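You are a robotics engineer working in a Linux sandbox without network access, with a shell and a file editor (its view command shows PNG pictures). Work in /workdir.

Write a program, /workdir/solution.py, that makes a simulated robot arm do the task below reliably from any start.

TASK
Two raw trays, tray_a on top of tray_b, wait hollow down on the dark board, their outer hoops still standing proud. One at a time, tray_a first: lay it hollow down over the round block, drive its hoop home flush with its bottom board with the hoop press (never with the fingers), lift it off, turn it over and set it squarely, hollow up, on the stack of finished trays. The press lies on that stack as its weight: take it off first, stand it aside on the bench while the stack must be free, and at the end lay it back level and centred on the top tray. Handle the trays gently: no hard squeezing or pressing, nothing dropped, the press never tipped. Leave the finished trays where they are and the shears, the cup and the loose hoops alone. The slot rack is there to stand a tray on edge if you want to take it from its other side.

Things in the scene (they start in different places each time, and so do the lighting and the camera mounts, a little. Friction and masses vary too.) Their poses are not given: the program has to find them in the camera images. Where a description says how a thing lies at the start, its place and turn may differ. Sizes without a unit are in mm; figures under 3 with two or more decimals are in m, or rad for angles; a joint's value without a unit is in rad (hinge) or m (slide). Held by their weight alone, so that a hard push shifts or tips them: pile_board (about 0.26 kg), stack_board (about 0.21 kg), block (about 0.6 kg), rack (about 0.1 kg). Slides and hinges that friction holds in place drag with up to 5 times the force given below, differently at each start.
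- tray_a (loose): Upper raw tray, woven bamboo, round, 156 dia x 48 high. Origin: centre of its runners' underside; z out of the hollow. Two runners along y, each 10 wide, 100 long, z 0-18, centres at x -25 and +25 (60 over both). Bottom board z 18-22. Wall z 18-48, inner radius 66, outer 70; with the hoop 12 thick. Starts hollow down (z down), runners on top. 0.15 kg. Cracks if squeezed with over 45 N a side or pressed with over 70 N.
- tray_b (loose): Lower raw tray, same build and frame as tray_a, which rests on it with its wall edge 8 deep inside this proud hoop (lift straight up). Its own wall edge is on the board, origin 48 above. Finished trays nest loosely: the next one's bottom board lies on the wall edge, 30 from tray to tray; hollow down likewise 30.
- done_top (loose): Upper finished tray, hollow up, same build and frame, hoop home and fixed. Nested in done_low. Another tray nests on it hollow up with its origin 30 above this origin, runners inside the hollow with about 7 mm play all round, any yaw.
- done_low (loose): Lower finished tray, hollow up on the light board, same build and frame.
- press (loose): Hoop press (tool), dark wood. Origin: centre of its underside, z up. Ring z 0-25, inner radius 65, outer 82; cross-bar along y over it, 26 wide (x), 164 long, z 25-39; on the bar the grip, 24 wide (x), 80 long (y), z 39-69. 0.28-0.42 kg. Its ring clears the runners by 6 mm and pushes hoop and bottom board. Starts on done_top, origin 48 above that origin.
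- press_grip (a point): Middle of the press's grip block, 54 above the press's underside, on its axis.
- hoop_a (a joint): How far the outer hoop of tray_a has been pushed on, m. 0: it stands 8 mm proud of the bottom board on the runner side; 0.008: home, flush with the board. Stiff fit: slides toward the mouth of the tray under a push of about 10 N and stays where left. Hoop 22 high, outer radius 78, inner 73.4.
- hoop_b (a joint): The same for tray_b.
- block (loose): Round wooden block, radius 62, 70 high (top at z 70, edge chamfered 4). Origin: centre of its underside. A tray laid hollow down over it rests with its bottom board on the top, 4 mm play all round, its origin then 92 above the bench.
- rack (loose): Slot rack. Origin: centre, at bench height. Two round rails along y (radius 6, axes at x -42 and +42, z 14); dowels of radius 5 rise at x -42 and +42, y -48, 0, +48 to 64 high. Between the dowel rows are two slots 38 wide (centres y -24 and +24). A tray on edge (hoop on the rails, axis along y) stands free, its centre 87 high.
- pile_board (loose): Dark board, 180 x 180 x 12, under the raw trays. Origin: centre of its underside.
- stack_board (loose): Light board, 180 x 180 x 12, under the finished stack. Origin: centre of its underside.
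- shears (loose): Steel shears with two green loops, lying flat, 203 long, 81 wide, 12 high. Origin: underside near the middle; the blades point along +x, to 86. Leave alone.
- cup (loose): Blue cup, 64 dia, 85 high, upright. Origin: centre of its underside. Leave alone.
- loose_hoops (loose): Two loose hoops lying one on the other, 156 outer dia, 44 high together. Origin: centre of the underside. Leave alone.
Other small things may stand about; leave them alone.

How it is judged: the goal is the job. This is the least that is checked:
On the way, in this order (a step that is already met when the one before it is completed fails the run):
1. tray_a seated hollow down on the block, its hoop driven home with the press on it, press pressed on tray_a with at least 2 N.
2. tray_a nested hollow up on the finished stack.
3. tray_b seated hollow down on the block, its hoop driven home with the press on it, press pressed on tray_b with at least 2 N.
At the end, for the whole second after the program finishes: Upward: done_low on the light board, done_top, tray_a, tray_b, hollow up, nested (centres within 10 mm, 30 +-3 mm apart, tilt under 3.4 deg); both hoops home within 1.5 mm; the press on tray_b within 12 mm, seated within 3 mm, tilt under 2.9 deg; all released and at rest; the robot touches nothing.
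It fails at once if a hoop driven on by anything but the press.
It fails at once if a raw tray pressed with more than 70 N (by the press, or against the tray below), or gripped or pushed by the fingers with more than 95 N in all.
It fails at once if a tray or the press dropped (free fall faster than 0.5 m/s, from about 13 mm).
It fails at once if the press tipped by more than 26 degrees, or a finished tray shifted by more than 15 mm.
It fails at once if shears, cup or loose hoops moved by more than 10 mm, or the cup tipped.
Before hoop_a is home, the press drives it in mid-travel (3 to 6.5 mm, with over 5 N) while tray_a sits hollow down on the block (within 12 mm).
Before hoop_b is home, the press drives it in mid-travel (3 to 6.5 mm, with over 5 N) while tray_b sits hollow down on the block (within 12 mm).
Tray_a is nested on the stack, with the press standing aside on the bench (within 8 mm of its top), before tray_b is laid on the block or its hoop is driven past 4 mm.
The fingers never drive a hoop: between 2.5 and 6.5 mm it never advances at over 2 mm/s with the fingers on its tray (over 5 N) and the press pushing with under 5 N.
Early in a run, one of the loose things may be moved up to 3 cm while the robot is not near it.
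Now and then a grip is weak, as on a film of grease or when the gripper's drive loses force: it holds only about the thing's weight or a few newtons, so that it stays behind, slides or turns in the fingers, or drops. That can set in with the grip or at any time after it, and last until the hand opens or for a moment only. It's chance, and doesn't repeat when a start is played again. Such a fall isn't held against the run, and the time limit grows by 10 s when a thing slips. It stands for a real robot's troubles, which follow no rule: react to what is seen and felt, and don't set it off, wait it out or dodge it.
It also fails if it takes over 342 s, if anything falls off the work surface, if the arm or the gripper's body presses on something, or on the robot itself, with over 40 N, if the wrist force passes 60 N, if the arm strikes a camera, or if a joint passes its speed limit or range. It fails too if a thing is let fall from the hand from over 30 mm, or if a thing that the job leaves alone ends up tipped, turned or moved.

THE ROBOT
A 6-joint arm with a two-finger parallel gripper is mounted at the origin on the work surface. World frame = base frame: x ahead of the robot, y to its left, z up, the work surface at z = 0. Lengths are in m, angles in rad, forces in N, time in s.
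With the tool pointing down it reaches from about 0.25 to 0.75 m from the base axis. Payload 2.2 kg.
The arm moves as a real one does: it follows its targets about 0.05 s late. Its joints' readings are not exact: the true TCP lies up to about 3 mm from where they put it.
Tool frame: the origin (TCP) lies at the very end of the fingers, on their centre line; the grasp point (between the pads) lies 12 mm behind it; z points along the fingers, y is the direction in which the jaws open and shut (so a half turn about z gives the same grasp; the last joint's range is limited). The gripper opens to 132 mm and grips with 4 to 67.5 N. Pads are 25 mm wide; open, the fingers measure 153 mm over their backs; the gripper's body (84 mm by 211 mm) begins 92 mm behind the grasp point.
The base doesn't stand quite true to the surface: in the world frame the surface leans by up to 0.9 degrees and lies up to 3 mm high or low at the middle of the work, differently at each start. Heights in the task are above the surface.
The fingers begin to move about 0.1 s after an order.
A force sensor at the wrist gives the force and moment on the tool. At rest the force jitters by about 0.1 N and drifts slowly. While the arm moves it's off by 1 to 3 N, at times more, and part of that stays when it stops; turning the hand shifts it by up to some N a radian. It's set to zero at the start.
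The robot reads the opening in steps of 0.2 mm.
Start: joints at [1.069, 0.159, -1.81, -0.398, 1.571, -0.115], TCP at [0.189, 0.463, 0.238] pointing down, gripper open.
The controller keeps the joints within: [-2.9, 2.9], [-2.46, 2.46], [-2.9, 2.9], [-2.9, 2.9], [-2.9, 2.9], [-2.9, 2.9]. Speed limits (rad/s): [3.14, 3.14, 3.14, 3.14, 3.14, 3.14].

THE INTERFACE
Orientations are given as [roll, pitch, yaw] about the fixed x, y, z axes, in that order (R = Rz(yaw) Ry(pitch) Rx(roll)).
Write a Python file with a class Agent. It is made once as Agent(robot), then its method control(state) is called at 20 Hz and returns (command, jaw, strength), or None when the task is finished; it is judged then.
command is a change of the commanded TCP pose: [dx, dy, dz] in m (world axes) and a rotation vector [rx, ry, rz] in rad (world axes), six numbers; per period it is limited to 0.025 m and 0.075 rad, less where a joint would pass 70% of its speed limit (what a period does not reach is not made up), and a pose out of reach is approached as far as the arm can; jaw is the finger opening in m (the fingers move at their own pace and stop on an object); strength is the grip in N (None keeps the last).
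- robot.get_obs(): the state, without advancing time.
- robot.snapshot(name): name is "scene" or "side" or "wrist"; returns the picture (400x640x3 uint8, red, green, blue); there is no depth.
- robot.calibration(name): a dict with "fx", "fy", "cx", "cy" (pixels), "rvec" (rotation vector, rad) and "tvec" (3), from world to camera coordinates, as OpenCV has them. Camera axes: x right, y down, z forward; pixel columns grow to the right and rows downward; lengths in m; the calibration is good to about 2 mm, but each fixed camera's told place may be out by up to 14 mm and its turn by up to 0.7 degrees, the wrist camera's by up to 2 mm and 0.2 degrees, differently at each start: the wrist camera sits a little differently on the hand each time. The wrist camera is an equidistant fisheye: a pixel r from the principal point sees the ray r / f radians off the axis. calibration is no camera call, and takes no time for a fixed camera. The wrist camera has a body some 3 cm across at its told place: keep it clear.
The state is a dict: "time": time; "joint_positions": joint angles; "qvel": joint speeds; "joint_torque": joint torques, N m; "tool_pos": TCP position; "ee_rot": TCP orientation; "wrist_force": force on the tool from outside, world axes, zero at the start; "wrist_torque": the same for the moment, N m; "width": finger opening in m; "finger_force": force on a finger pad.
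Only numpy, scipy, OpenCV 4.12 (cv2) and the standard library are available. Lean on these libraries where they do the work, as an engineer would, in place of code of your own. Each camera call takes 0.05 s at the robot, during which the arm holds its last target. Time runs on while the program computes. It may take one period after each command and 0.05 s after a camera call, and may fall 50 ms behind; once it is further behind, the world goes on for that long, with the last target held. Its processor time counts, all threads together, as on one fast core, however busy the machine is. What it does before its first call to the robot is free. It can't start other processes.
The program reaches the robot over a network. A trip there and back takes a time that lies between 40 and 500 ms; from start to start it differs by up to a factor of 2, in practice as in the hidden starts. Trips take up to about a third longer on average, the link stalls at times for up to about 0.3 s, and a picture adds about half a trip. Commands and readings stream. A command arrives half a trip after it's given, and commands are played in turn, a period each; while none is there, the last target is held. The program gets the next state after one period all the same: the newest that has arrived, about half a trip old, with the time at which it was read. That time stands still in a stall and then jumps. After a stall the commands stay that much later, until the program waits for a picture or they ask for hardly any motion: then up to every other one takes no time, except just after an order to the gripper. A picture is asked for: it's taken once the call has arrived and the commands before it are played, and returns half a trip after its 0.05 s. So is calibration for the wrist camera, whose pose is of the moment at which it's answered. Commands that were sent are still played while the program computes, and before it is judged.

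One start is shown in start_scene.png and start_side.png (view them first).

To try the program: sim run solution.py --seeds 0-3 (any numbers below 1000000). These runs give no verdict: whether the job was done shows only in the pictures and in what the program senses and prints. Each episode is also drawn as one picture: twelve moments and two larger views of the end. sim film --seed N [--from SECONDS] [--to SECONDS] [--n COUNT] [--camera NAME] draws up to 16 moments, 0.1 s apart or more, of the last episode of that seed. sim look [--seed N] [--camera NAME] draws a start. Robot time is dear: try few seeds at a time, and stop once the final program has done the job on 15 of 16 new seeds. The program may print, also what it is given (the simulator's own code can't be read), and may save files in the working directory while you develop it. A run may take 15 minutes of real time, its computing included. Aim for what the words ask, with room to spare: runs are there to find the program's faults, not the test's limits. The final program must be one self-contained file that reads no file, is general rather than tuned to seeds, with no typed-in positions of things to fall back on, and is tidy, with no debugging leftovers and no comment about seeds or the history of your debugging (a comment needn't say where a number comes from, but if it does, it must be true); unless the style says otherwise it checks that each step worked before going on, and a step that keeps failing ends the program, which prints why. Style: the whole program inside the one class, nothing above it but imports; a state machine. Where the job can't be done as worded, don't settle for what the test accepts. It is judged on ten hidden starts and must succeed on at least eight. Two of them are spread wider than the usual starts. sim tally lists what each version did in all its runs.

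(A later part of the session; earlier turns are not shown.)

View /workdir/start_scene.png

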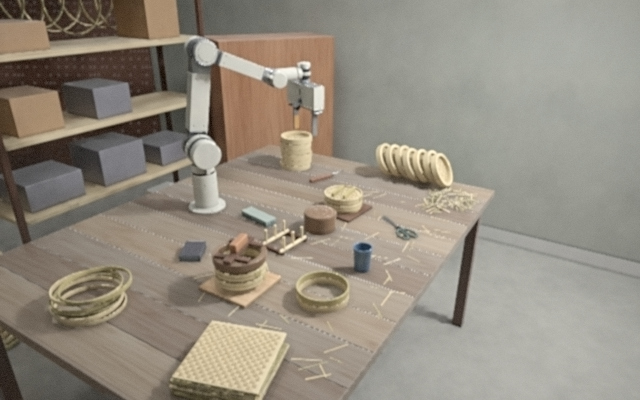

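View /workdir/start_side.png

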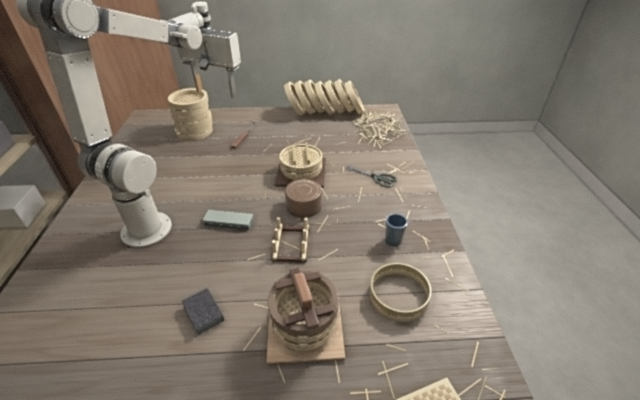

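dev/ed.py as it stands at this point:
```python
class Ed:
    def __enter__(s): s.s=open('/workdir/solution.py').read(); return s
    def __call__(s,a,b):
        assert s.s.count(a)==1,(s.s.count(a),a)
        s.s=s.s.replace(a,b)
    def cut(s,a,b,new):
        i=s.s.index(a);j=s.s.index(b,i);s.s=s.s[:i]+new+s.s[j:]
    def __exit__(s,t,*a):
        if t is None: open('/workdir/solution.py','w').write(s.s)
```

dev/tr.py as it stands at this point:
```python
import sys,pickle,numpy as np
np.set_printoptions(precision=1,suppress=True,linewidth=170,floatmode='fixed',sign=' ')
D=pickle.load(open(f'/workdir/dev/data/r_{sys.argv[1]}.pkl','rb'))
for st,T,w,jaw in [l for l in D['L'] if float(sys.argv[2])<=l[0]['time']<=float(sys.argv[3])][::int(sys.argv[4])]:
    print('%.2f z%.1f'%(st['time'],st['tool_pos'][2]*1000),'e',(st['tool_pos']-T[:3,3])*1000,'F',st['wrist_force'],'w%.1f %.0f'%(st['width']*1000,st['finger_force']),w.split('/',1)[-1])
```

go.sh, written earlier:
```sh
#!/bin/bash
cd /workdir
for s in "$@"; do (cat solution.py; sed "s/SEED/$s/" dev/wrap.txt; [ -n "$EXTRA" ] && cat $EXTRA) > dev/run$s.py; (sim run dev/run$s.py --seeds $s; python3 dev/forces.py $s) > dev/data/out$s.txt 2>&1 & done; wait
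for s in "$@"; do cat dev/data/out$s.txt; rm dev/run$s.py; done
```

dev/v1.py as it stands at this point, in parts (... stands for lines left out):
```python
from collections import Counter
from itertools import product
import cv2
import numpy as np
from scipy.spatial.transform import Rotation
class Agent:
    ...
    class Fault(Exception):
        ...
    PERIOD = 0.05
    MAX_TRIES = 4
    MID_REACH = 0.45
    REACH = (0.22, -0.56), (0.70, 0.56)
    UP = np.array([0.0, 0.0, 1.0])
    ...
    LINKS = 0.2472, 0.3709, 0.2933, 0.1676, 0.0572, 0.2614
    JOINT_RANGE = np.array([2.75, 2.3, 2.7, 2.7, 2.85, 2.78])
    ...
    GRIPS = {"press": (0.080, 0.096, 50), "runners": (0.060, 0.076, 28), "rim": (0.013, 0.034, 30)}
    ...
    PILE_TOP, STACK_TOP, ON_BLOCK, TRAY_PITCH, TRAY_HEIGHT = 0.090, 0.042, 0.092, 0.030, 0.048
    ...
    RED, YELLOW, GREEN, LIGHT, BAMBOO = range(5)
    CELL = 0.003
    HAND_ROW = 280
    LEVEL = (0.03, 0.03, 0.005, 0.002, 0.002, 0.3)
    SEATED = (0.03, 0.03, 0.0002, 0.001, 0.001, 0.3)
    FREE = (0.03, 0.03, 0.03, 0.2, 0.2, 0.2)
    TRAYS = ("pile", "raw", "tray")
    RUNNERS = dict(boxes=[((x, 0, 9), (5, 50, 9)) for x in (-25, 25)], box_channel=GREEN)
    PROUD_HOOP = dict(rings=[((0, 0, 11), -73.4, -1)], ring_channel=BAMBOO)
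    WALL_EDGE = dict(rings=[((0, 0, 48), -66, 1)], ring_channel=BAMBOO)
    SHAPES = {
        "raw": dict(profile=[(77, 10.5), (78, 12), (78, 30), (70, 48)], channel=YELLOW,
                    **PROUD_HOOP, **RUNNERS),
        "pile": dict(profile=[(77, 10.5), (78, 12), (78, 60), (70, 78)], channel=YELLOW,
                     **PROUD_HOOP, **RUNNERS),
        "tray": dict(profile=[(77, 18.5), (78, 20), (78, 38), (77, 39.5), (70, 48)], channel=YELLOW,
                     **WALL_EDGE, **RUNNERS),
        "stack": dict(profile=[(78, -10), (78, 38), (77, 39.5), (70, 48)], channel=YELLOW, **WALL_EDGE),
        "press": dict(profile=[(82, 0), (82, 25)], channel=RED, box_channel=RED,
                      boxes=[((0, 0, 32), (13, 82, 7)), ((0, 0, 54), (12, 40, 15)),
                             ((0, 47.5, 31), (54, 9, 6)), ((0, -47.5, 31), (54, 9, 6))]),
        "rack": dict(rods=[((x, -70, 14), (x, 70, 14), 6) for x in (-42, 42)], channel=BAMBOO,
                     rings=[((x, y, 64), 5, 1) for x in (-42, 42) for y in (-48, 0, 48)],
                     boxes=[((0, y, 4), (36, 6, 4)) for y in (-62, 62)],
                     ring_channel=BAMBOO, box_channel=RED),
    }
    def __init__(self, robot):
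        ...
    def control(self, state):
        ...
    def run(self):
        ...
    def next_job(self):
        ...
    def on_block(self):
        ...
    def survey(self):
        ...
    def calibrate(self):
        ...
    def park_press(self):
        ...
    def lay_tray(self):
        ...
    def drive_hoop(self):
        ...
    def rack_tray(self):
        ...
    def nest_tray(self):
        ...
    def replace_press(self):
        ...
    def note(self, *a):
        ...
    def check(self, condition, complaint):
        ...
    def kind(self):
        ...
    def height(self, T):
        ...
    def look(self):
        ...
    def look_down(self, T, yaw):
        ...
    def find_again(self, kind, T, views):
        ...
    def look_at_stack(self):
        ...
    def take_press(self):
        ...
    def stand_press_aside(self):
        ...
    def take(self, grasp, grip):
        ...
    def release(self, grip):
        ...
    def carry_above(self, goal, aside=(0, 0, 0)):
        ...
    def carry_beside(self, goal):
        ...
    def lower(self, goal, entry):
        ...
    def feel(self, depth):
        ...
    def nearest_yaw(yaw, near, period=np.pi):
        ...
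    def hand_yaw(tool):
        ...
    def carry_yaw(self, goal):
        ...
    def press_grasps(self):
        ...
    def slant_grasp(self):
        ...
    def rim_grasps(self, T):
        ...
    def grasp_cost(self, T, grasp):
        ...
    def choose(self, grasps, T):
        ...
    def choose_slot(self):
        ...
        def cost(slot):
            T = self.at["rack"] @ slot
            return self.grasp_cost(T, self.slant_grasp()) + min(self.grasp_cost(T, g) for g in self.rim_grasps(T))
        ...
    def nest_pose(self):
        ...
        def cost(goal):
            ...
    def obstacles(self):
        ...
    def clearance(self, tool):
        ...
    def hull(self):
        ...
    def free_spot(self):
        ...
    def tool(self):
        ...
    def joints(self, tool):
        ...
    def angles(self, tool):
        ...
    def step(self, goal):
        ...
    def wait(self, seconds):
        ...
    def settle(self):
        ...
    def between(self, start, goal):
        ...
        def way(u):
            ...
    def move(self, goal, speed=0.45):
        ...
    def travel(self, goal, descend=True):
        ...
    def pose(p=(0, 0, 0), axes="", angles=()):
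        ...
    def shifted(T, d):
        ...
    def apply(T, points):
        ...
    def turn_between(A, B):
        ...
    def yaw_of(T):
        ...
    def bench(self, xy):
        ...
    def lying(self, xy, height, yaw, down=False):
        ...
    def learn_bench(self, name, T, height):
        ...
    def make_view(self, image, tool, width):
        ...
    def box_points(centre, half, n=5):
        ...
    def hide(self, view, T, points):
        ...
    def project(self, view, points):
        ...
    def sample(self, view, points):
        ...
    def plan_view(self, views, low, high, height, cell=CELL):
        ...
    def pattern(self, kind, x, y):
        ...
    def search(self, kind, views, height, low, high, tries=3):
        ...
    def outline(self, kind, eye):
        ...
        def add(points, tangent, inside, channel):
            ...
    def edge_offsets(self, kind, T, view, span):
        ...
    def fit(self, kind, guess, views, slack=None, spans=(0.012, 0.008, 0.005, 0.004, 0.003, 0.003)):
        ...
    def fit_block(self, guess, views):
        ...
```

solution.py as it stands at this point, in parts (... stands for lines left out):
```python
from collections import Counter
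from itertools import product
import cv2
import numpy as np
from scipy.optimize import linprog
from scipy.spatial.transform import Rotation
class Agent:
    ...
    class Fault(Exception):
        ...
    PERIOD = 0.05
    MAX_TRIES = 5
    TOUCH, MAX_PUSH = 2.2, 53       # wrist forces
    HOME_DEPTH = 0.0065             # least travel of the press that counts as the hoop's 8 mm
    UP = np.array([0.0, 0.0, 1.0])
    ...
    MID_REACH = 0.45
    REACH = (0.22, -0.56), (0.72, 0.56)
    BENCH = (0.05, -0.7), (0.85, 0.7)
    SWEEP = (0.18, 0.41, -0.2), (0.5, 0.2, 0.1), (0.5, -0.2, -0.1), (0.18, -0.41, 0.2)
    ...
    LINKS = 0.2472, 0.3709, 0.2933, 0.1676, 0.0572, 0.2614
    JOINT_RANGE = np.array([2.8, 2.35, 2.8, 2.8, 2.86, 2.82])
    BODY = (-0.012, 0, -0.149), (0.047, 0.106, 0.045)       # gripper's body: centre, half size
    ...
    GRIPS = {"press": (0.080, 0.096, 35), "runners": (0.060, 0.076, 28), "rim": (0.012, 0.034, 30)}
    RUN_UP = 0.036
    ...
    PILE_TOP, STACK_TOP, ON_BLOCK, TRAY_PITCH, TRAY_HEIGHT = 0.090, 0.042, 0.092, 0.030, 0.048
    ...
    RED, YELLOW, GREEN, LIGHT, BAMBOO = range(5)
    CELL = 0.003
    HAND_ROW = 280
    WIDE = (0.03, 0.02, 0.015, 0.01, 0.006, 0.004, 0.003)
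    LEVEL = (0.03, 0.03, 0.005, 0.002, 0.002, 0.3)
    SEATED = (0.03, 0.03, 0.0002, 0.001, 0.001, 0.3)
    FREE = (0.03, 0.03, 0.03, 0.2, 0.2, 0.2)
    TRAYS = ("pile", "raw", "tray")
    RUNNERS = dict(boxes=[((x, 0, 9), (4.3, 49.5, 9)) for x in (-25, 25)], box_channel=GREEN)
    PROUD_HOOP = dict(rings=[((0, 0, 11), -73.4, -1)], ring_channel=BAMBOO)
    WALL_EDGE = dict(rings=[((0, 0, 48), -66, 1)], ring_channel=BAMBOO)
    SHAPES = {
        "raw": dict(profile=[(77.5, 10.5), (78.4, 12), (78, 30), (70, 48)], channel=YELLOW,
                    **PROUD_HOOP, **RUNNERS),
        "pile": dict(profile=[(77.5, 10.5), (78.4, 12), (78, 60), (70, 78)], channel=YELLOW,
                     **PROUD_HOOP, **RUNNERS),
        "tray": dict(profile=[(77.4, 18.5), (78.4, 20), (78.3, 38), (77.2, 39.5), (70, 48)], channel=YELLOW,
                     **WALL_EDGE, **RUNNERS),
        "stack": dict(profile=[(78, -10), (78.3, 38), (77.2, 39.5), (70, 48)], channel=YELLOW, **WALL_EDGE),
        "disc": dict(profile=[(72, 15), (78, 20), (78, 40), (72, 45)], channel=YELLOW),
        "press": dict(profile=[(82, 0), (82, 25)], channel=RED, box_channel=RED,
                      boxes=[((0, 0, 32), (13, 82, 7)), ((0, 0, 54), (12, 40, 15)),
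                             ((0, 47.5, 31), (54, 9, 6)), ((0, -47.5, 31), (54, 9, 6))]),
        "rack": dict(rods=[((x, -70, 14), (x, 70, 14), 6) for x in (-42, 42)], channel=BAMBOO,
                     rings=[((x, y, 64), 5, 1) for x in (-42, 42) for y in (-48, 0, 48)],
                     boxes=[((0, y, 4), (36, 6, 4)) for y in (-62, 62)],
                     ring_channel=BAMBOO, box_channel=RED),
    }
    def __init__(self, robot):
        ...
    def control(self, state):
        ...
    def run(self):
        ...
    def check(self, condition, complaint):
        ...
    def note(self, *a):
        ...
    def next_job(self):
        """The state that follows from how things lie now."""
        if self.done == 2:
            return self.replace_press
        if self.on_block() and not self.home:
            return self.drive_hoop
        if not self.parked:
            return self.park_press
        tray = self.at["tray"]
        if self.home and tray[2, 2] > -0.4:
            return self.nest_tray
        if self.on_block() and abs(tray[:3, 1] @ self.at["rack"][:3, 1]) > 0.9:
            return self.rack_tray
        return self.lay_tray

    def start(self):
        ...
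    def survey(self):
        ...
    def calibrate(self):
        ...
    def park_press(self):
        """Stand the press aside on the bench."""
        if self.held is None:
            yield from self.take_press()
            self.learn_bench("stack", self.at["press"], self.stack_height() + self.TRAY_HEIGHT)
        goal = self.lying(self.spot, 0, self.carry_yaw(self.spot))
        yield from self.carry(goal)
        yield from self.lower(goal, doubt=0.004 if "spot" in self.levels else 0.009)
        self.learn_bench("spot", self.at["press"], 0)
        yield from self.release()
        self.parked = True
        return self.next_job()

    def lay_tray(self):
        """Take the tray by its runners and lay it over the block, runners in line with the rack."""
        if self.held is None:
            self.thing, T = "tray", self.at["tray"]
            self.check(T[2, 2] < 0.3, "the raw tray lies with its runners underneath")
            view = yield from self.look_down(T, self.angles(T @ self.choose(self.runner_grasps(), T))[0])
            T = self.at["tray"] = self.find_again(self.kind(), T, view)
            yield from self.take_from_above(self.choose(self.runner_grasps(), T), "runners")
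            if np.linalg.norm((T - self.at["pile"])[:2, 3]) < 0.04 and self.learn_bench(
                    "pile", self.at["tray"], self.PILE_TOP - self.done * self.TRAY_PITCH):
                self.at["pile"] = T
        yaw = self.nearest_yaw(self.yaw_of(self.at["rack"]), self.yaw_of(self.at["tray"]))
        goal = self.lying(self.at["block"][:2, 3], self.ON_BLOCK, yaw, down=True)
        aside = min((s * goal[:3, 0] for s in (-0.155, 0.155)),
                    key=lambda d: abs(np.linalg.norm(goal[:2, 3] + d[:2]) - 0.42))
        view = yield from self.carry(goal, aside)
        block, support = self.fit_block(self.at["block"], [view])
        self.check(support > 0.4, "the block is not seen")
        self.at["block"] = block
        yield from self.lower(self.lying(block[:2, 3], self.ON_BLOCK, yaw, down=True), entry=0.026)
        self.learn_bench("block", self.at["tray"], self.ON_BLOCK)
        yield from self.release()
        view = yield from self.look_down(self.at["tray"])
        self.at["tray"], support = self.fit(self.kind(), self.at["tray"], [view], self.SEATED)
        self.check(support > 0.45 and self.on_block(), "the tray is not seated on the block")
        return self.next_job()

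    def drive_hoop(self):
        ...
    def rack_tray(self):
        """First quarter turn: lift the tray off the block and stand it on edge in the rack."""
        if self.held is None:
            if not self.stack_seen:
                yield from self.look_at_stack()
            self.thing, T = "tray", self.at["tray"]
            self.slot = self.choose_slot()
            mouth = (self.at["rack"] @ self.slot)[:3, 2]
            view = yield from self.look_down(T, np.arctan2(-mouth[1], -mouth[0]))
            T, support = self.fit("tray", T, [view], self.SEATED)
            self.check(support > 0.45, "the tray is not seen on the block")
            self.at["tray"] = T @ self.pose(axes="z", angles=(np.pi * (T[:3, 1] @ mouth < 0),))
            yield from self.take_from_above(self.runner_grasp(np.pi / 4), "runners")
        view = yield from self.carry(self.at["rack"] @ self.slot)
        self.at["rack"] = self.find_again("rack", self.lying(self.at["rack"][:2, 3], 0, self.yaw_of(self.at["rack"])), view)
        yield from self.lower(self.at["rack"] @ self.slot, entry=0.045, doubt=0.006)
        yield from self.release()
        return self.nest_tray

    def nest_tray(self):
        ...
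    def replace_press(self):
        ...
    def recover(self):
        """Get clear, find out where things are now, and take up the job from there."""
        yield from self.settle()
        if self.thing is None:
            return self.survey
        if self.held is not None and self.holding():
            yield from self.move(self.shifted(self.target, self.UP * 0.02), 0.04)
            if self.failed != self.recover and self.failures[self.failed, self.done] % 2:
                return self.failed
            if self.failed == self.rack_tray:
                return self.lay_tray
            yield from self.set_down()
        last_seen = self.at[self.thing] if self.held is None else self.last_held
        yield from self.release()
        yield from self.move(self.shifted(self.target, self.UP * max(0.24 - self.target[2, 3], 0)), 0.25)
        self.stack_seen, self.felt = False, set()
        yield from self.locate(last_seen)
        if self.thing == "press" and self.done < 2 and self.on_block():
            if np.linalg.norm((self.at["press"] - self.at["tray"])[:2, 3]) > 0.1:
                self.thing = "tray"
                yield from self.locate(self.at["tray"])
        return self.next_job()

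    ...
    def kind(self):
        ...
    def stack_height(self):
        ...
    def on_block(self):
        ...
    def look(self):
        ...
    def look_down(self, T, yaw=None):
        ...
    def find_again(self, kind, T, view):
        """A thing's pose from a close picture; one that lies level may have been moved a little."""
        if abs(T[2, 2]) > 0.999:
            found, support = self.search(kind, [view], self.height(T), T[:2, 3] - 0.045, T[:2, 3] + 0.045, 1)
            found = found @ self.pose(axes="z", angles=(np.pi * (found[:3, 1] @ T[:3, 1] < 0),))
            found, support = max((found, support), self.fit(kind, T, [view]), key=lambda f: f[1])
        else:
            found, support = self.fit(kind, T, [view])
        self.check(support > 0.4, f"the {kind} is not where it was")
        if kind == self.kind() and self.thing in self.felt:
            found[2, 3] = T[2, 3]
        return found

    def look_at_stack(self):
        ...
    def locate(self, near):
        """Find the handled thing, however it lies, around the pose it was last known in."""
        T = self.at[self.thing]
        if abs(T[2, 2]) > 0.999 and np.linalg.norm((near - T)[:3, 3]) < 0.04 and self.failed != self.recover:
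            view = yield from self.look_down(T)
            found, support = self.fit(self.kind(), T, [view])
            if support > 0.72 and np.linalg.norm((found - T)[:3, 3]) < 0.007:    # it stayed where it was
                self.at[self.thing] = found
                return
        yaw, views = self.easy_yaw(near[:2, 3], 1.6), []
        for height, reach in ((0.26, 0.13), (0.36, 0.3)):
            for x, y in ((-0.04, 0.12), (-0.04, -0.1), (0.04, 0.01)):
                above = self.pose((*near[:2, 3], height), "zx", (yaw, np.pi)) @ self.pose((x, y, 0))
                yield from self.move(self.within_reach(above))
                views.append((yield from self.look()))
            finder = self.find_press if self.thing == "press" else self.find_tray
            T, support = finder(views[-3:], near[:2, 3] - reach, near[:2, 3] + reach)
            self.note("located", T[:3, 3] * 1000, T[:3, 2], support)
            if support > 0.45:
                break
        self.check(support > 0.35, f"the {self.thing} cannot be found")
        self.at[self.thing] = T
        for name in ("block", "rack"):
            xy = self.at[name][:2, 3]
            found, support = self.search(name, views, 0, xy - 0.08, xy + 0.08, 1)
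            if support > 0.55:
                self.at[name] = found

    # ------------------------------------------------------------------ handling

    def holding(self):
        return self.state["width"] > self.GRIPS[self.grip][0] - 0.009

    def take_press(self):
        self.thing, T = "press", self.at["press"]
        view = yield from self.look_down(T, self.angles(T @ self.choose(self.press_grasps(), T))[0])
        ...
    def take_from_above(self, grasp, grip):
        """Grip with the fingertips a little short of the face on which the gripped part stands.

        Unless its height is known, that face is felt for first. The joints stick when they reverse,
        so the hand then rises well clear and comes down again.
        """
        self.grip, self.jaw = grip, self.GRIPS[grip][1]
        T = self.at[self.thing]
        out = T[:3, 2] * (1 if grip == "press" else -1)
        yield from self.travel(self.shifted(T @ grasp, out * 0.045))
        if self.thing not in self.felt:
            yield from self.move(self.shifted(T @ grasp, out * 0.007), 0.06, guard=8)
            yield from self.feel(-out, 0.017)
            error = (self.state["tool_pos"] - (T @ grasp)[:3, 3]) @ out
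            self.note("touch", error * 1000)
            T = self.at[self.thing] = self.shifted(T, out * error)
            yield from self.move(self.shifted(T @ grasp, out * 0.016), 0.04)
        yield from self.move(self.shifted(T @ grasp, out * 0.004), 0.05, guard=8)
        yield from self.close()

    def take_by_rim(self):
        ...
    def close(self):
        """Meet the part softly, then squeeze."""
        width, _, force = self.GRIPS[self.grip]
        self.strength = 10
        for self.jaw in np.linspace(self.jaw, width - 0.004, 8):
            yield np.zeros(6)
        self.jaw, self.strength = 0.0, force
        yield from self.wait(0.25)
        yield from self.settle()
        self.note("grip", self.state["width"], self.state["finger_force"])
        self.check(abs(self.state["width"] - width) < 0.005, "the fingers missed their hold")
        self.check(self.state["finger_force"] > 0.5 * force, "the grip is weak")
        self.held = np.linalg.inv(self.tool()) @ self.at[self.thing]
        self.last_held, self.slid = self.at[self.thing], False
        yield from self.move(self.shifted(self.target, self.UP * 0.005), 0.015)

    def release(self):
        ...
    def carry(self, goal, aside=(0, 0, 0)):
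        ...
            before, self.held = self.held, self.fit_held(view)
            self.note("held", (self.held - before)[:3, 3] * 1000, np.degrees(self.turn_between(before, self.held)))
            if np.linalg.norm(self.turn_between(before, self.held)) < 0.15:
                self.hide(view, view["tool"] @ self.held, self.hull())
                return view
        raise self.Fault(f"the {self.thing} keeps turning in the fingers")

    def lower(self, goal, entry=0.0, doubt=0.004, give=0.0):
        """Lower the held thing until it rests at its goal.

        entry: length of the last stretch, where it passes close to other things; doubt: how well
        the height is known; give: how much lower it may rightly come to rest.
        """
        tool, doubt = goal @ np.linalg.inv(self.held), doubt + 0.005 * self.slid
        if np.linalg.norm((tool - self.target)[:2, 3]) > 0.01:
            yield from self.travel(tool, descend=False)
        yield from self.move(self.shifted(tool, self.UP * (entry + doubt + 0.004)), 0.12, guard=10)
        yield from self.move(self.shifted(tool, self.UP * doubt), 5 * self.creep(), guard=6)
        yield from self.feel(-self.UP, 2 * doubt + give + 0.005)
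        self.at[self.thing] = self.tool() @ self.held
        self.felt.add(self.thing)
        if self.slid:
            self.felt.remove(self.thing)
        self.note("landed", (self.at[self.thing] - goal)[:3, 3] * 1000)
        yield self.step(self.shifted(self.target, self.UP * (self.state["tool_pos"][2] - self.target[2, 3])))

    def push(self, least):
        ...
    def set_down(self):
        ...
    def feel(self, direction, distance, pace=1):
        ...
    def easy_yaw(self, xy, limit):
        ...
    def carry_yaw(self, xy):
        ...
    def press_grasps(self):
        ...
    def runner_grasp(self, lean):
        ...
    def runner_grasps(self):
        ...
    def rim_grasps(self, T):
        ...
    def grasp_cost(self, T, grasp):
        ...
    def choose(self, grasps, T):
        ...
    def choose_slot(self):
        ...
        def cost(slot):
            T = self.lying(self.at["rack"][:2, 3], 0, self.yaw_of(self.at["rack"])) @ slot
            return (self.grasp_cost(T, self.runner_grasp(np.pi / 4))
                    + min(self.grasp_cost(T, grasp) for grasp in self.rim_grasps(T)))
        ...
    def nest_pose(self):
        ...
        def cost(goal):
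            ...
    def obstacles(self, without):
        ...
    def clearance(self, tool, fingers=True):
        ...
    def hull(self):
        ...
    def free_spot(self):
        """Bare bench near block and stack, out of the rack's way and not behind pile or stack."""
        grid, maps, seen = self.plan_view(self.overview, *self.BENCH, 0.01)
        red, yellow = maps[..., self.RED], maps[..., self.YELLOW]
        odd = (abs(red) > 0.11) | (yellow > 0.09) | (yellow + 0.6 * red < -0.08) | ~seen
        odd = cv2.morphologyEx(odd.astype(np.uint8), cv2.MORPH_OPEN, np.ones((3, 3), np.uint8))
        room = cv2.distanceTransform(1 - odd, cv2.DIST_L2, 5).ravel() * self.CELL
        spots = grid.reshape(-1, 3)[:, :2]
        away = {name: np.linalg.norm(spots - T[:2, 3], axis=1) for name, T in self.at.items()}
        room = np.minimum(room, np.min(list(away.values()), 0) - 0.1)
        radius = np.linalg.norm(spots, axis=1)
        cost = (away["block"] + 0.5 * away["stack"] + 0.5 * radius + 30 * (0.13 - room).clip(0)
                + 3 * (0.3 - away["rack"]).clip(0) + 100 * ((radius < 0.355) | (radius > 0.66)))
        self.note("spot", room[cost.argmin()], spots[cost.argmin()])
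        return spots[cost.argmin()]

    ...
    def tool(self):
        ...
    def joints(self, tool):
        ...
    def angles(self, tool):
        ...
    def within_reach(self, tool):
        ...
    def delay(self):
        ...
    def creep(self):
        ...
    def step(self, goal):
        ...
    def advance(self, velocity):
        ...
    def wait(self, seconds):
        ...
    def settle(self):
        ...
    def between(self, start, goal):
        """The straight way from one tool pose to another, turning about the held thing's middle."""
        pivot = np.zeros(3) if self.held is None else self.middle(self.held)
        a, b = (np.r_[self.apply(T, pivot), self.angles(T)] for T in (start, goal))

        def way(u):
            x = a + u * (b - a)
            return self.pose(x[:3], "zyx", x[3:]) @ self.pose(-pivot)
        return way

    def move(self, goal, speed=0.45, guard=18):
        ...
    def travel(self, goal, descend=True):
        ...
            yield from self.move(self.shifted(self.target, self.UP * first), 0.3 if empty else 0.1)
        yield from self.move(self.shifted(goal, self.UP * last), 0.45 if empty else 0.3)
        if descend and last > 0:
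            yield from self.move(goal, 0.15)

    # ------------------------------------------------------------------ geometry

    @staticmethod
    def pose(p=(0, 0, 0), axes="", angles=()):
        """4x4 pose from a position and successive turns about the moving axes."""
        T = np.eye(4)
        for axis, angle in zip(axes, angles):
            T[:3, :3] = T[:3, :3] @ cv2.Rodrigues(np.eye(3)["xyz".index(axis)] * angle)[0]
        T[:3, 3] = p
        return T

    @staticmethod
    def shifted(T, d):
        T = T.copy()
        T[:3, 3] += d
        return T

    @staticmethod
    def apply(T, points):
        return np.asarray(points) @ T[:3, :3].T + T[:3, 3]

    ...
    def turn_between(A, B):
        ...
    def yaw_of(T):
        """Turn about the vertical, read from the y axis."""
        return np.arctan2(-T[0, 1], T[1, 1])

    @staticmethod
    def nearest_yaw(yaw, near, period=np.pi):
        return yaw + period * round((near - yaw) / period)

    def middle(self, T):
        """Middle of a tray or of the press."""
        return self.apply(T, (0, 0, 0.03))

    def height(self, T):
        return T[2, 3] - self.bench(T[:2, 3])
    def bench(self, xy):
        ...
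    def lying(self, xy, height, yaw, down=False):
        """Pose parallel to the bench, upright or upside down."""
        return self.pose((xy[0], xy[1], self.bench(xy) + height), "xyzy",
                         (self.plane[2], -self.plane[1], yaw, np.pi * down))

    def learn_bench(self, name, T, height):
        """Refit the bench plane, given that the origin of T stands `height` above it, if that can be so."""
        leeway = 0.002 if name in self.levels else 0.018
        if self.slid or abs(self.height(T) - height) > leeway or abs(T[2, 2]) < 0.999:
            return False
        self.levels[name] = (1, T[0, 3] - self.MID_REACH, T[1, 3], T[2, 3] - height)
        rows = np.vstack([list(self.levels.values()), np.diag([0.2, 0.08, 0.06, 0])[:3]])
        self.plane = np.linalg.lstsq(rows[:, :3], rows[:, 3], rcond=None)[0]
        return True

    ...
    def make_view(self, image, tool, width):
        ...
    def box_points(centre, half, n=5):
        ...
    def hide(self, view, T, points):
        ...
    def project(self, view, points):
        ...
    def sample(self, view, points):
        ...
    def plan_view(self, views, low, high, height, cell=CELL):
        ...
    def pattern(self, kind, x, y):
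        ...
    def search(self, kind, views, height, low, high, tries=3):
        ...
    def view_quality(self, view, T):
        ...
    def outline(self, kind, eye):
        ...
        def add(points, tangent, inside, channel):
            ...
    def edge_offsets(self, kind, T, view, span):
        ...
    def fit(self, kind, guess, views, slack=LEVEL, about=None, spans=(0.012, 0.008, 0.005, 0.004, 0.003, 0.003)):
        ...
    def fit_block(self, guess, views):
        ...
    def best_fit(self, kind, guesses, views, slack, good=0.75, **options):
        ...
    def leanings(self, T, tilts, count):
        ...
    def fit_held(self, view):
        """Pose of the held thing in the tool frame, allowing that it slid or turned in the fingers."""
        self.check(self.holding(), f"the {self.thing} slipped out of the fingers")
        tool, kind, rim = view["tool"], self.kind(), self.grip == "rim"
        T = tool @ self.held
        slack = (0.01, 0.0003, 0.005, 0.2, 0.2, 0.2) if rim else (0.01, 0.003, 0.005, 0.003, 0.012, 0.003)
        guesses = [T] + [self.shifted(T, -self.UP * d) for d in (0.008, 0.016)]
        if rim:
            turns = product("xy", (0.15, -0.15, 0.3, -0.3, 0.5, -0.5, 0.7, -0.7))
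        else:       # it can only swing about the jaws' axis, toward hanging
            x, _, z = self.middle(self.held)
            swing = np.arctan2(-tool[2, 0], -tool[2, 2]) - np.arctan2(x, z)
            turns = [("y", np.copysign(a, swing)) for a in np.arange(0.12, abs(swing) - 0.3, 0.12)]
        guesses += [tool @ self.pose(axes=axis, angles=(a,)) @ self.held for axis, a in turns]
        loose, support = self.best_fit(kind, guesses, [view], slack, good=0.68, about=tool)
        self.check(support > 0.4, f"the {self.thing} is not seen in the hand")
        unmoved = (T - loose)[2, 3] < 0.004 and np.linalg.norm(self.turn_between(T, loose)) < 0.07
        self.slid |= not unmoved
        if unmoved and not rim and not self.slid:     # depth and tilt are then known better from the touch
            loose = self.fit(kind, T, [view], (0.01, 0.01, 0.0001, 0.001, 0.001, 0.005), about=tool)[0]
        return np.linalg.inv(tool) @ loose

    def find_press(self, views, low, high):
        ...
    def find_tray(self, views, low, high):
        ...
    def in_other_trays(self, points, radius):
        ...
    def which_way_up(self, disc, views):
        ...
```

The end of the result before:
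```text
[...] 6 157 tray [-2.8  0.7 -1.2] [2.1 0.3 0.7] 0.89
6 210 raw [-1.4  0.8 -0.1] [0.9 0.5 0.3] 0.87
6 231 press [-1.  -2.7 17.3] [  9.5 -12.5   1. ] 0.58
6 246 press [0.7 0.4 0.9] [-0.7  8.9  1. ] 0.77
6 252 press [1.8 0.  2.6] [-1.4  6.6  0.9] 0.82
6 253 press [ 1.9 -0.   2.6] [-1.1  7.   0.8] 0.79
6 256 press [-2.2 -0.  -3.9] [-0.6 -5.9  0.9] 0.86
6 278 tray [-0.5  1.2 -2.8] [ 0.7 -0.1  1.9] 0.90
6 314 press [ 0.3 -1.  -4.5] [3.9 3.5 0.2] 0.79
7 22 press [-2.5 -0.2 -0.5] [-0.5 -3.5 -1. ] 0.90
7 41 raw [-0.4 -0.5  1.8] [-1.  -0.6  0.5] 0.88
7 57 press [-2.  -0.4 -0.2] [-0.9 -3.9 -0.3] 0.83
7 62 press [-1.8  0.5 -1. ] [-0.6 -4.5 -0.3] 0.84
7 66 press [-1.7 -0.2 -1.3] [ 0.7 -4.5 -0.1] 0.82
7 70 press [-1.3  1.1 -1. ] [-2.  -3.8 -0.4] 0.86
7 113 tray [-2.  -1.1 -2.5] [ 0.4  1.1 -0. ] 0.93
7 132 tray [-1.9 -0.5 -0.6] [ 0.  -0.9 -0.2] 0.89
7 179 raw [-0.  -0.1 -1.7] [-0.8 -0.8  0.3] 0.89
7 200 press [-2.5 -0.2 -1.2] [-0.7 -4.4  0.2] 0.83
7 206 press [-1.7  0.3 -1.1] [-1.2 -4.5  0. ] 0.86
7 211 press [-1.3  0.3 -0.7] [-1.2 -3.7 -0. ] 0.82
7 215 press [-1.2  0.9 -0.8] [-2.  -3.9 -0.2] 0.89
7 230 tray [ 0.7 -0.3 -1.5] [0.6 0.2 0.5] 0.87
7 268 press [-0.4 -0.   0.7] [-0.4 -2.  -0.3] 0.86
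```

```bash
cd /workdir/dev; python3 - <<'E'
from ed import Ed
with Ed() as r:
    r('''        slack = (0.01, 0.0003, 0.005, 0.2, 0.2, 0.2) if rim else (0.01, 0.003, 0.005, 0.003, 0.012, 0.003)
''','')
    r("guesses, [view], slack, good=0.68","guesses, [view], self.IN_HAND[self.grip], good=0.68")
    r('''    TRAYS = (''','''    IN_HAND = {"press": (0.01, 0.003, 0.005, 0.003, 0.012, 0.003),
               "runners": (0.01, 0.003, 0.005, 0.1, 0.1, 0.03),
               "rim": (0.01, 0.0003, 0.005, 0.2, 0.2, 0.2)}
    TRAYS = (''')
    r("self.turn_between(T, loose)) < 0.07","self.turn_between(T, loose)) < 0.08")
    r('''        if self.thing not in self.felt:
''','''        if self.thing not in self.felt and self.level(T):       # a leaning thing would rock
''')
    r("self.at[self.thing], False\n","self.at[self.thing], False\n" )
    r('''        if self.done == 2:
''','''        if not self.level(self.at["press"]):
            return self.park_press
        if self.done == 2:
''')
    r.s=r.s.replace("abs(T[2, 2]) > 0.999","self.level(T)").replace("abs(T[2, 2]) < 0.999","not self.level(T)")
    r('''    def middle(self''','''    @staticmethod
    def level(T):
        return abs(T[2, 2]) > 0.999

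    def middle(self''')
    r('''        self.at[self.thing] = T
        for name in''','''        self.at[self.thing] = self.at_rest(T)
        for name in''')
    r('''    # ------------------------------------------------------------------ handling
''','''    def at_rest(self, T):
        """A found pose made level, if it is nearly so and at a height where things can lie flat."""
        down = T[2, 2] < 0
        if self.thing == "press":
            rests = 0, 0.012, 0.074, 0.082, self.stack_height() + self.TRAY_HEIGHT
        else:
            rests = (0.048, 0.060, 0.091) if down else (0, 0.012, self.stack_height() + self.TRAY_PITCH)
        if abs(T[2, 2]) > 0.995 and abs(np.subtract(rests, self.height(T))).min() < 0.0045:
            return self.lying(T[:2, 3], self.height(T), self.yaw_of(T), down)
        return T

    # ------------------------------------------------------------------ handling
''')
    r('''        return self.pose((xy[0], xy[1], self.bench(xy) + height), "xyzy",
                         (self.plane[2], -self.plane[1], yaw, np.pi * down))''','''        ahead, left = self.plane[1:].clip(-0.016, 0.016)
        return self.pose((xy[0], xy[1], self.bench(xy) + height), "xyzy", (left, -ahead, yaw, np.pi * down))''')
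    r("0.004 if \"spot\" in self.levels else 0.009","0.005 if \"spot\" in self.levels else 0.01")
    r("entry=0.0, doubt=0.004","entry=0.0, doubt=0.005")
E
sed "s|PLANHERE|[('park_press/carry',9),('rack_tray/carry',42),('nest_tray/lower',12)]|" drop.txt > d1.txt
cd ..; (EXTRA=dev/d1.txt dev/go.sh 8 > a.txt &  dev/go.sh 14 15 24 > b.txt; wait); cat a.txt b.txt | grep -v -E " grip 0| held \["
```

```text
seed 8: ran (306.92 s, 2.75 s of it while the program computed)
  peaks (forces smoothed over 0.04 s; joint_speed as a share of its limit): {'wrist_N': 21.2, 'joint_speed': 0.53}
  printed:
    7.5 spot 0.153 [0.25 0.26]
    12.9 mount [-0.12  1.05] {'rack': [465.0, 56.0], 'block': [453.0, -127.0], 'pile': [468.0, -368.0], 'press': [496.0, 300.0], 'cup': [752.0, -148.0], 'stack': [496.0, 300.0], 'tray': [468.0, -368.0]}
    16.8 touch 2.5702
    20.4 TEST DROP park_press/carry/travel/move
    21 s, park_press: the press slipped out of the fingers
    27.1 located [390.3  282.67  46.56] [-0.62 -0.12  0.78] 0.7316
    43.8 landed [ 0.55  0.32 -1.61]
    51.9 touch -0.2671
    62.5 landed [0.36 0.38 0.75]
    78.6 landed [ 0.59  0.2  -2.77]
    83.2 drag [ 0.8   7.01  7.17  7.11  6.8   7.16 13.44] [-3.57  3.98 17.09]
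    83.7 pressed 2.7744 8.2081 -0.7103
    92.1 landed [0.43 0.25 0.06]
    101 s, rack_tray: the grip is weak
    114.7 touch -2.4468
    127.9 landed [ 0.53 -0.07 -0.02]
    146.0 landed [ 0.63  0.34 -2.02]
    163.9 landed [ 0.57  0.17 -0.2 ]
    172.3 touch 2.6956
    182.5 landed [ 0.54  0.12 -0.16]
    187.2 drag [0.64 8.08 8.14 8.04 8.23 8.21] [-4.16  3.41 18.23]
    187.6 pressed 0.1594 7.9023 -1.1186
    194.8 landed [0.46 0.3  2.67]
    203 s, rack_tray: the grip is weak
    216.5 touch -1.8824
    220.5 TEST DROP rack_tray/carry/travel/move
    221 s, rack_tray: the tray slipped out of the fingers
    227.1 located [ 445.82 -130.3    96.56] [ 0.02  0.08 -1.  ] 0.6344
    237.0 touch -4.0077
    249.4 landed [0.36 0.28 0.95]
    263.2 TEST DROP nest_tray/lower/travel/move
    264 s, nest_tray: the tray slipped out of the fingers
    270.2 located [691.2  242.4    2.58] [ 0.01 -0.    1.  ] 0.7632
    284.6 landed [0.45 0.45 1.43]
    293.6 touch 1.5386
    302.7 landed [0.67 0.32 0.05]
    Finished: both trays are on the stack, under the press.
    trip 0.10829999999999984 done 2
seed 8 drawn, picture: /workdir/pics/film_23_8.png
1 run
forces 8 17s 8N park_press/take_press/take_from_above; 47s 11N lay_tray/look_down/travel; 84s 19N drive_hoop/push/advance; 172s 11N drive_hoop/take_press/take_from_above; 177s 10N drive_hoop/carry/travel; 187s 22N drive_hoop/push/advance; 195s 10N park_press/release/wait; 294s 11N replace_press/take_press/take_from_above | finger max on tray 30
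seed 14: ran (212.99 s, 1.4 s of it while the program computed)
  peaks (forces smoothed over 0.04 s; joint_speed as a share of its limit): {'wrist_N': 21.07, 'joint_speed': 0.54}
  printed:
    7.3 spot 0.1295 [ 0.05 -0.35]
    12.0 mount [-0.55  1.15] {'rack': [475.0, 136.0], 'block': [513.0, -103.0], 'pile': [470.0, 385.0], 'press': [464.0, -397.0], 'cup': [770.0, -139.0], 'stack': [464.0, -397.0], 'tray': [470.0, 385.0]}
    15.5 touch 3.9672
    28.7 landed [ 0.01 -0.05 -2.45]
    37.1 touch 0.8094
    47.8 landed [ 0.37 -0.04  0.28]
    63.1 landed [ 0.72 -0.26 -0.31]
    67.0 drag [1.09 8.32 8.29 8.35 8.53 8.29] [-3.62  1.72 18.4 ]
    67.5 pressed 0.3065 7.1326 -0.0907
    76.2 landed [ 0.23 -0.21  0.04]
    94.5 landed [0.43 0.2  3.76]
    112.2 landed [ 0.61 -0.09  0.55]
    129.9 landed [ 0.4   0.01 -0.1 ]
    145.3 landed [ 0.8  -0.17  0.23]
    149.7 drag [0.77 8.06 8.04 8.22 8.   8.25] [-3.52  1.99 18.37]
    150.1 pressed 0 7.3602 0.25
    158.9 landed [ 0.26 -0.14 -0.01]
    175.1 landed [0.3  0.24 3.35]
    192.4 landed [ 0.53 -0.04  1.08]
    208.8 landed [ 0.49 -0.51  0.62]
    Finished: both trays are on the stack, under the press.
    trip 0.091700000000003 done 2
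seed 14 drawn, picture: /workdir/pics/film_22_14.png
1 run
forces 14 16s 8N park_press/take_press/take_from_above; 21s 9N park_press/carry/travel; 29s 10N park_press/release/wait; 68s 21N drive_hoop/push/advance; 76s 11N park_press/release/wait; 150s 21N drive_hoop/push/advance; 159s 8N park_press/release/wait; 162s 9N rack_tray/look_down/travel | finger max on tray 30
seed 15: ran (214.31 s, 1.24 s of it while the program computed)
  peaks (forces smoothed over 0.04 s; joint_speed as a share of its limit): {'wrist_N': 21.32, 'joint_speed': 0.48}
  printed:
    7.7 spot 0.1301 [0.32 0.19]
    13.2 mount [-0.49 -1.  ] {'rack': [587.0, -115.0], 'block': [515.0, 65.0], 'pile': [485.0, -301.0], 'press': [558.0, 314.0], 'cup': [722.0, -136.0], 'stack': [558.0, 314.0], 'tray': [485.0, -301.0]}
    17.7 touch 0.8367
    30.0 landed [-0.14  0.17 -1.69]
    39.2 touch -0.9981
    49.3 landed [ 0.09 -0.04  3.12]
    63.9 landed [-0.   -0.2  -3.36]
    68.4 drag [0.62 8.1  7.93 7.9  7.94 8.06] [-5.64 -0.01 18.9 ]
    68.9 pressed 3.3586 8.2478 0.7106
    77.3 landed [-0.19 -0.06 -0.97]
    95.7 landed [ 0.16 -0.41  0.01]
    113.5 landed [ 0.28 -0.04 -0.13]
    132.4 landed [ 0.26 -0.03 -2.99]
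    147.7 landed [ 0.07 -0.36 -4.44]
    151.6 drag [3.57 7.94 8.   8.2  7.93 7.98] [-5.26 -0.15 18.42]
    152.0 pressed 4.4362 7.2414 0.1548
    159.7 landed [ 0.13 -0.2   0.24]
    176.5 landed [ 0.27 -0.1  -0.67]
    194.2 landed [ 0.23 -0.04 -0.16]
    210.0 landed [ 0.26 -0.2  -0.56]
    Finished: both trays are on the stack, under the press.
    trip 0.11669999999999447 done 2
seed 15 drawn, picture: /workdir/pics/film_24_15.png
1 run
forces 15 7s 10N survey/move; 10s 10N calibrate/look_down/travel; 18s 9N park_press/take_press/take_from_above; 30s 9N park_press/release/wait; 69s 21N drive_hoop/push/advance; 80s 8N rack_tray/look_at_stack/look_down; 118s 8N lay_tray/look_down/travel; 152s 22N drive_hoop/push/advance; 160s 11N park_press/release/wait | finger max on tray 30
seed 24: ran (212.62 s, 1.32 s of it while the program computed)
  peaks (forces smoothed over 0.04 s; joint_speed as a share of its limit): {'wrist_N': 21.86, 'joint_speed': 0.47}
  printed:
    7.5 spot 0.1302 [ 0.39 -0.53]
    11.8 mount [ 2.22 -0.22] {'rack': [422.0, 109.0], 'block': [549.0, -91.0], 'pile': [468.0, 305.0], 'press': [447.0, -307.0], 'cup': [773.0, -127.0], 'stack': [447.0, -307.0], 'tray': [468.0, 305.0]}
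    15.4 touch 4.1983
    25.7 landed [ 0.01 -0.29 -1.99]
    33.9 touch 1.5794
    44.6 landed [ 0.66 -0.    1.23]
    60.2 landed [ 0.72 -0.09  0.1 ]
    65.0 drag [3.79 8.74 8.93 8.73 8.8  8.75] [-4.09  2.37 18.8 ]
    65.5 pressed 0 7.6825 0.0724
    73.3 landed [ 0.44 -0.73  0.74]
    93.2 landed [0.3  0.26 1.13]
    110.5 landed [ 0.49 -0.16  2.67]
    128.0 landed [ 0.28  0.07 -0.19]
    144.3 landed [ 0.7  -0.12  0.64]
    148.6 drag [2.39 8.24 8.19 8.34 8.24 8.14] [-4.2   2.6  18.25]
    149.1 pressed 0 7.9308 0.092
    157.2 landed [ 0.21 -0.03  0.01]
    176.1 landed [0.24 0.4  0.75]
    193.0 landed [ 0.55 -0.22  2.77]
    208.4 landed [ 0.51 -0.31  0.95]
    Finished: both trays are on the stack, under the press.
    trip 0.125 done 2
seed 24 drawn, picture: /workdir/pics/film_25_24.png
1 run
forces 24 16s 9N park_press/take_press/take_from_above; 29s 12N lay_tray/look_down/travel; 45s 8N lay_tray/release/wait; 65s 22N drive_hoop/push/advance; 149s 22N drive_hoop/push/advance | finger max on tray 30
```

```bash
cd /workdir/dev; python3 tr.py 15 38.8 50 6; python3 - <<'E'
from ed import Ed
with Ed() as r:
    r('''        room = cv2.distanceTransform(1 - odd''','''        odd[[0, -1]] = odd[:, [0, -1]] = 1
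        room = cv2.distanceTransform(1 - odd''')
    r('''        cost = (away["block"] + 0.5 * away["stack"] + 0.5 * radius + 30 * (0.13 - room).clip(0)
                + 3 * (0.3 - away["rack"]).clip(0)''','''        behind = (away["block"] - away["stack"]) / np.linalg.norm((self.at["block"] - self.at["stack"])[:2, 3]) > 0.6
        cost = (away["block"] + 0.5 * away["stack"] + 0.5 * radius + 0.3 * behind + 30 * (0.13 - room).clip(0)
                + 3 * (0.27 - away["rack"]).clip(0)''')
    r("not behind pile or stack","not behind the stack")
    r("self.stack_seen, self.felt = False, set()","self.felt.discard(self.thing)")
    r('''        yaw, views = self.easy_yaw(near[:2, 3], 1.6), []
''','''        self.stack_seen, self.felt = False, set()
        yaw, views = self.easy_yaw(near[:2, 3], 1.6), []
''')
    r('''            x = a + u * (b - a)
''','''            x = a + u * (b - a)
            x[:2] *= max(berth / np.hypot(*x[:2]), 1)
''')
    r('''for T in (start, goal))
''','''for T in (start, goal))
        berth = min(0.34, np.hypot(*a[:2]), np.hypot(*b[:2]))
''')
    r('''"""The straight way from one tool pose to another, turning about the held thing's middle."""''','''"""The way between tool poses: straight but clear of the base, turning about what is held."""''')
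    r("(-0.155, 0.155)","(-0.165, 0.165)")
    r('''            self.thing, T = "tray", self.at["tray"]
            self.slot''','''            self.thing, T = "tray", self.at["tray"]
            rack = self.lying(self.at["rack"][:2, 3], 0, self.yaw_of(self.at["rack"]))
            self.at["rack"] = self.find_again("rack", rack, (yield from self.look_down(rack)))
            self.slot''')
    r('''self.find_again("rack", self.lying(self.at["rack"][:2, 3], 0, self.yaw_of(self.at["rack"])), view)''','''self.find_again("rack", self.at["rack"], view)''')
    r('''T = self.lying(self.at["rack"][:2, 3], 0, self.yaw_of(self.at["rack"])) @ slot''','T = self.at["rack"] @ slot')
E
cat > mock.py <<'E'
import sys,io,contextlib; sys.path.insert(0,'/workdir')
from solution import *
from multiprocessing import Pool
np.set_printoptions(precision=2,suppress=True,linewidth=200)
class M(Agent):
    def settle(s): yield from s.wait(.25); s.trips.append(.12)
    def look(s): yield from s.wait(.45); return dict(tool=s.tool())
    def hide(s,*a): pass
    def fit(s,k,g,*a,**kw): return g.copy(),.9
    def search(s,k,*a): return np.eye(4),0
    def fit_block(s,g,v): return g,1
    def fit_held(s,v): return s.held
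    def feel(s,d,dist,pace=1): yield from s.move(s.shifted(s.target,d*(.007 if s.held is None else .005 if dist!=.025 else .01)),.004)
    def push(s,l): yield from s.move(s.shifted(s.target,-s.UP*.008),.003)
    def plan_view(s,v,low,high,h):
        x,y=np.meshgrid(np.arange(low[0],high[0],.003),np.arange(low[1],high[1],.003),indexing='ij');m=np.zeros(x.shape+(5,))
        for a,b,r in[(.21,.05,.03),(.26,.02,.03),(.31,0,.03),(.24,-.32,.06),(.23,.5,.03),(.18,-.68,.1),(.05,.67,.08),(.76,-.33,.08),(.76,-.12,.04),(.72,.3,.05),(.75,-.65,.13),(0,0,.12),(.6,.75,.1)]: m[np.hypot(x-a,y-b)<r]=1
        return np.dstack([x,y,x*0]),m,x>0
    def start(s):
        s.target=s.tool(); s.spot=s.free_spot(); yield np.zeros(6); return s.calibrate
def go(seed):
    g=np.random.default_rng(seed);A=M(None);U=g.uniform
    while 1:
        a,b=g.choice([-1,1],2)
        P=dict(stack=(U(.37,.63),a*U(.26,.44)),pile=(U(.37,.63),-a*U(.26,.44)),block=(U(.38,.62),b*U(.02,.19)),rack=(U(.38,.62),-b*U(.02,.19)),cup=(U(.69,.8),U(-.17,-.08)))
        R=dict(stack=.11,pile=.11,block=.07,rack=.09,cup=.04)
        if all(np.hypot(*np.subtract(P[i],P[j]))>R[i]+R[j] for i in P for j in P if i<j):break
    ry=U(-.5,.5)
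    A.at=dict(stack=A.lying(P['stack'],.042,0),press=A.lying(P['stack'],.09,U(-3,3)),pile=A.lying(P['pile'],.09,U(-3,3),True),block=A.lying(P['block'],0,0),rack=A.lying(P['rack'],0,ry),cup=A.lying(P['cup'],0,0));A.at['tray']=A.at['pile']
    A.mount=A.pose((.07,-.016,-.199));T=A.pose((.18,-.41,.34),'zx',(.2,np.pi));w=.02;t=0;low=(1,0);o=io.StringIO();q0=None;vq=0;lean=[]
    with contextlib.redirect_stdout(o):
      while t<400:
        q=A.joints(T)
        if q is None: print('IK');q=q0
        if q0 is not None: vq=max(vq,abs(q-q0).max()*20)
        q0=q
        c=A.control(dict(time=t,joint_positions=q,tool_pos=T[:3,3].copy(),ee_rot=Rotation.from_matrix(T[:3,:3]).as_euler('xyz'),wrist_force=np.zeros(3),width=w,finger_force=50))
        if c is None:break
        assert np.linalg.norm(c[0][:3])<.025 and np.linalg.norm(c[0][3:])<.075,c
        t+=.05;T=A.target;w=c[1] or A.GRIPS[A.grip][0]
        if round(t*20)%5==0: low=min(low,(A.clearance(T,False),t))
        if A.grip=='rim' and A.held is not None: lean.append(round(np.degrees(np.arccos(abs(A.held[2,2])))))
    return seed,t,low,vq,set(lean),o.getvalue(),{k:np.round(v,2).tolist() for k,v in P.items()},ry,A.spot
if __name__=='__main__':
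    R=Pool(4).map(go,range(int(sys.argv[1])))
    for r in R:
        if not r[5].startswith('Fin') or r[2][0]<.006 or r[3]>2.1: print(r[0],'%.0f'%r[1],np.array(r[2])*[1000,1],'%.1f'%r[3],r[4],r[5][:170].replace('\n',' | '),'FIN' if 'Fin' in r[5] else 'FAIL',r[6],'%.2f'%r[7],r[8])
    print(np.percentile([r[1] for r in R],[0,50,90,100]),Counter(l for r in R for l in r[4]))
E
time OMP_NUM_THREADS=1 python3 mock.py 160
```

```text
38.81 z68.0 e [-0.1 -0.1  0.7] F [-0.2 -0.6  0.3] w76.0 0 take_from_above/feel/advance
39.11 z66.9 e [-0.1 -0.1  0.7] F [ 0.1 -0.4  0.5] w76.0 0 take_from_above/feel/advance
39.42 z66.6 e [ 0.3 -0.4 -1.4] F [-1.6  0.2  5.5] w76.0 3 take_from_above/move
39.71 z66.6 e [ -0.1   0.1 -11.3] F [ 0.7 -1.3  3.5] w76.0 2 take_from_above/move
40.01 z77.8 e [-1.3  1.0 -4.8] F [ 0.2 -0.3  0.3] w76.0 0 take_from_above/move
40.31 z82.0 e [-0.4  0.2  4.3] F [-0.1 -0.6  0.1] w76.0 0 take_from_above/move
40.61 z79.4 e [ 2.5 -2.1  8.7] F [ 0.4 -0.8  0.6] w76.0 0 take_from_above/move
40.92 z71.3 e [ 0.4 -0.4  0.7] F [ 0.1 -0.7  0.2] w76.0 0 take_from_above/close
41.16 z71.0 e [ 0.1 -0.2  0.4] F [ 0.1 -0.6  0.2] w64.0 0 take_from_above/close/wait
41.64 z71.0 e [ 0.3 -0.4 -0.1] F [-1.1  0.7  5.6] w59.8 28 take_from_above/close/move
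41.93 z71.0 e [ 0.2 -0.4 -4.2] F [-0.9  0.6  5.8] w59.8 28 take_from_above/close/move
42.23 z71.0 e [-0.8  0.4 -7.2] F [ 0.4 -1.0  4.1] w59.8 28 carry/travel/move
42.52 z77.9 e [ -2.6   1.8 -22.7] F [-0.2 -0.7 -2.1] w59.8 28 carry/travel/move
42.83 z107.3 e [-0.1 -0.2 -5.2] F [-0.0 -0.3 -1.4] w60.0 12 carry/travel/move
43.13 z112.4 e [  4.7 -15.3  -0.8] F [-0.1 -0.5 -1.4] w59.8 28 carry/travel/move
43.42 z114.3 e [ 22.0 -67.7  -2.0] F [-0.9 -2.1 -0.8] w59.8 28 carry/travel/move
43.73 z117.8 e [ 22.0 -67.2  -2.0] F [-0.0 -0.1 -0.5] w59.8 28 carry/travel/move
44.03 z121.5 e [ 22.3 -67.1  -1.8] F [-0.0 -0.6 -2.5] w59.8 28 carry/travel/move
44.34 z125.2 e [ 21.3 -63.6  -1.5] F [ 0.3  0.9 -1.6] w59.8 28 carry/travel/move
44.63 z129.8 e [  9.6 -21.8   1.6] F [-0.0  0.3 -0.6] w59.8 28 carry/travel/move
44.94 z129.8 e [ 1.5  0.2  1.6] F [-0.1 -0.6 -1.5] w59.8 28 carry/look/wait
45.47 z128.6 e [-25.2   1.0   0.9] F [ 0.4 -0.7  0.3] w59.8 28 lower/travel/move
45.77 z126.6 e [-60.7   4.0   0.8] F [-0.2 -0.9 -1.2] w59.8 28 lower/travel/move
46.07 z124.4 e [-36.0   3.6   0.0] F [ 1.3  0.4 -1.9] w59.8 28 lower/travel/move
46.36 z123.1 e [-2.0  2.2  6.9] F [ 0.4 -0.3 -1.6] w59.8 28 lower/move
46.67 z112.3 e [-0.0  0.2  2.2] F [-0.2  0.1 -2.7] w59.8 28 lower/move
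46.97 z108.6 e [ 0.1 -0.2  3.9] F [-0.1 -0.7 -1.1] w59.8 28 lower/move
47.26 z103.0 e [-0.1 -0.2  3.7] F [-0.3 -0.7 -1.5] w59.8 28 lower/move
47.56 z97.5 e [-0.2 -0.2  3.7] F [-0.3 -0.4 -1.3] w59.8 28 lower/move
47.87 z91.8 e [-0.2 -0.2  3.5] F [-0.4 -0.5 -1.2] w59.8 28 lower/move
48.16 z86.5 e [-0.2 -0.2  3.6] F [-0.3 -0.3 -1.1] w59.8 28 lower/move
48.58 z81.9 e [-0.3 -0.2 -0.3] F [-0.3 -0.6 -1.3] w59.8 28 lower/feel/advance
48.88 z82.2 e [ 0.2 -0.2  1.2] F [-0.3 -0.7 -1.1] w59.8 28 lower/feel/advance
49.17 z80.7 e [-0.1 -0.1  0.7] F [-0.2 -0.6 -0.3] w59.8 28 lower/feel/advance
49.48 z80.4 e [ 0.4 -0.0 -0.1] F [-1.5 -0.6  5.0] w59.8 28 release/wait
49.78 z80.3 e [ 0.4 -0.1 -0.7] F [-0.2 -0.5  0.3] w75.8 0 release/move
multiprocessing.pool.RemoteTraceback: 
"""
Traceback (most recent call last):
  File "/workdir/dev/mock.py", line 37, in go
    c=A.control(dict(time=t,joint_positions=q,tool_pos=T[:3,3].copy(),ee_rot=Rotation.from_matrix(T[:3,:3]).as_euler('xyz'),wrist_force=np.zeros(3),width=w,finger_force=50))
  File "/workdir/solution.py", line 102, in control
    command = next(self.machine, None)
  File "/workdir/solution.py", line 109, in run
    state = yield from state()
            ^^^^^^^^^^^^^^^^^^
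  File "/workdir/dev/mock.py", line 20, in start
    s.target=s.tool(); s.spot=s.free_spot(); yield np.zeros(6); return s.calibrate
                              ~~~~~~~~~~~^^
  File "/workdir/solution.py", line 691, in free_spot
    grid, maps, seen = self.plan_view(self.overview, *self.BENCH, 0.01)
                                      ^^^^^^^^^^^^^
AttributeError: 'M' object has no attribute 'overview'
"""

The above exception was the direct cause of the following exception:

Traceback (most recent call last):
  File "/workdir/dev/mock.py", line 45, in <module>
    R=Pool(4).map(go,range(int(sys.argv[1])))
AttributeError: 'M' object has no attribute 'overview'

real	0m0.558s
user	0m0.468s
sys	0m0.088s
```

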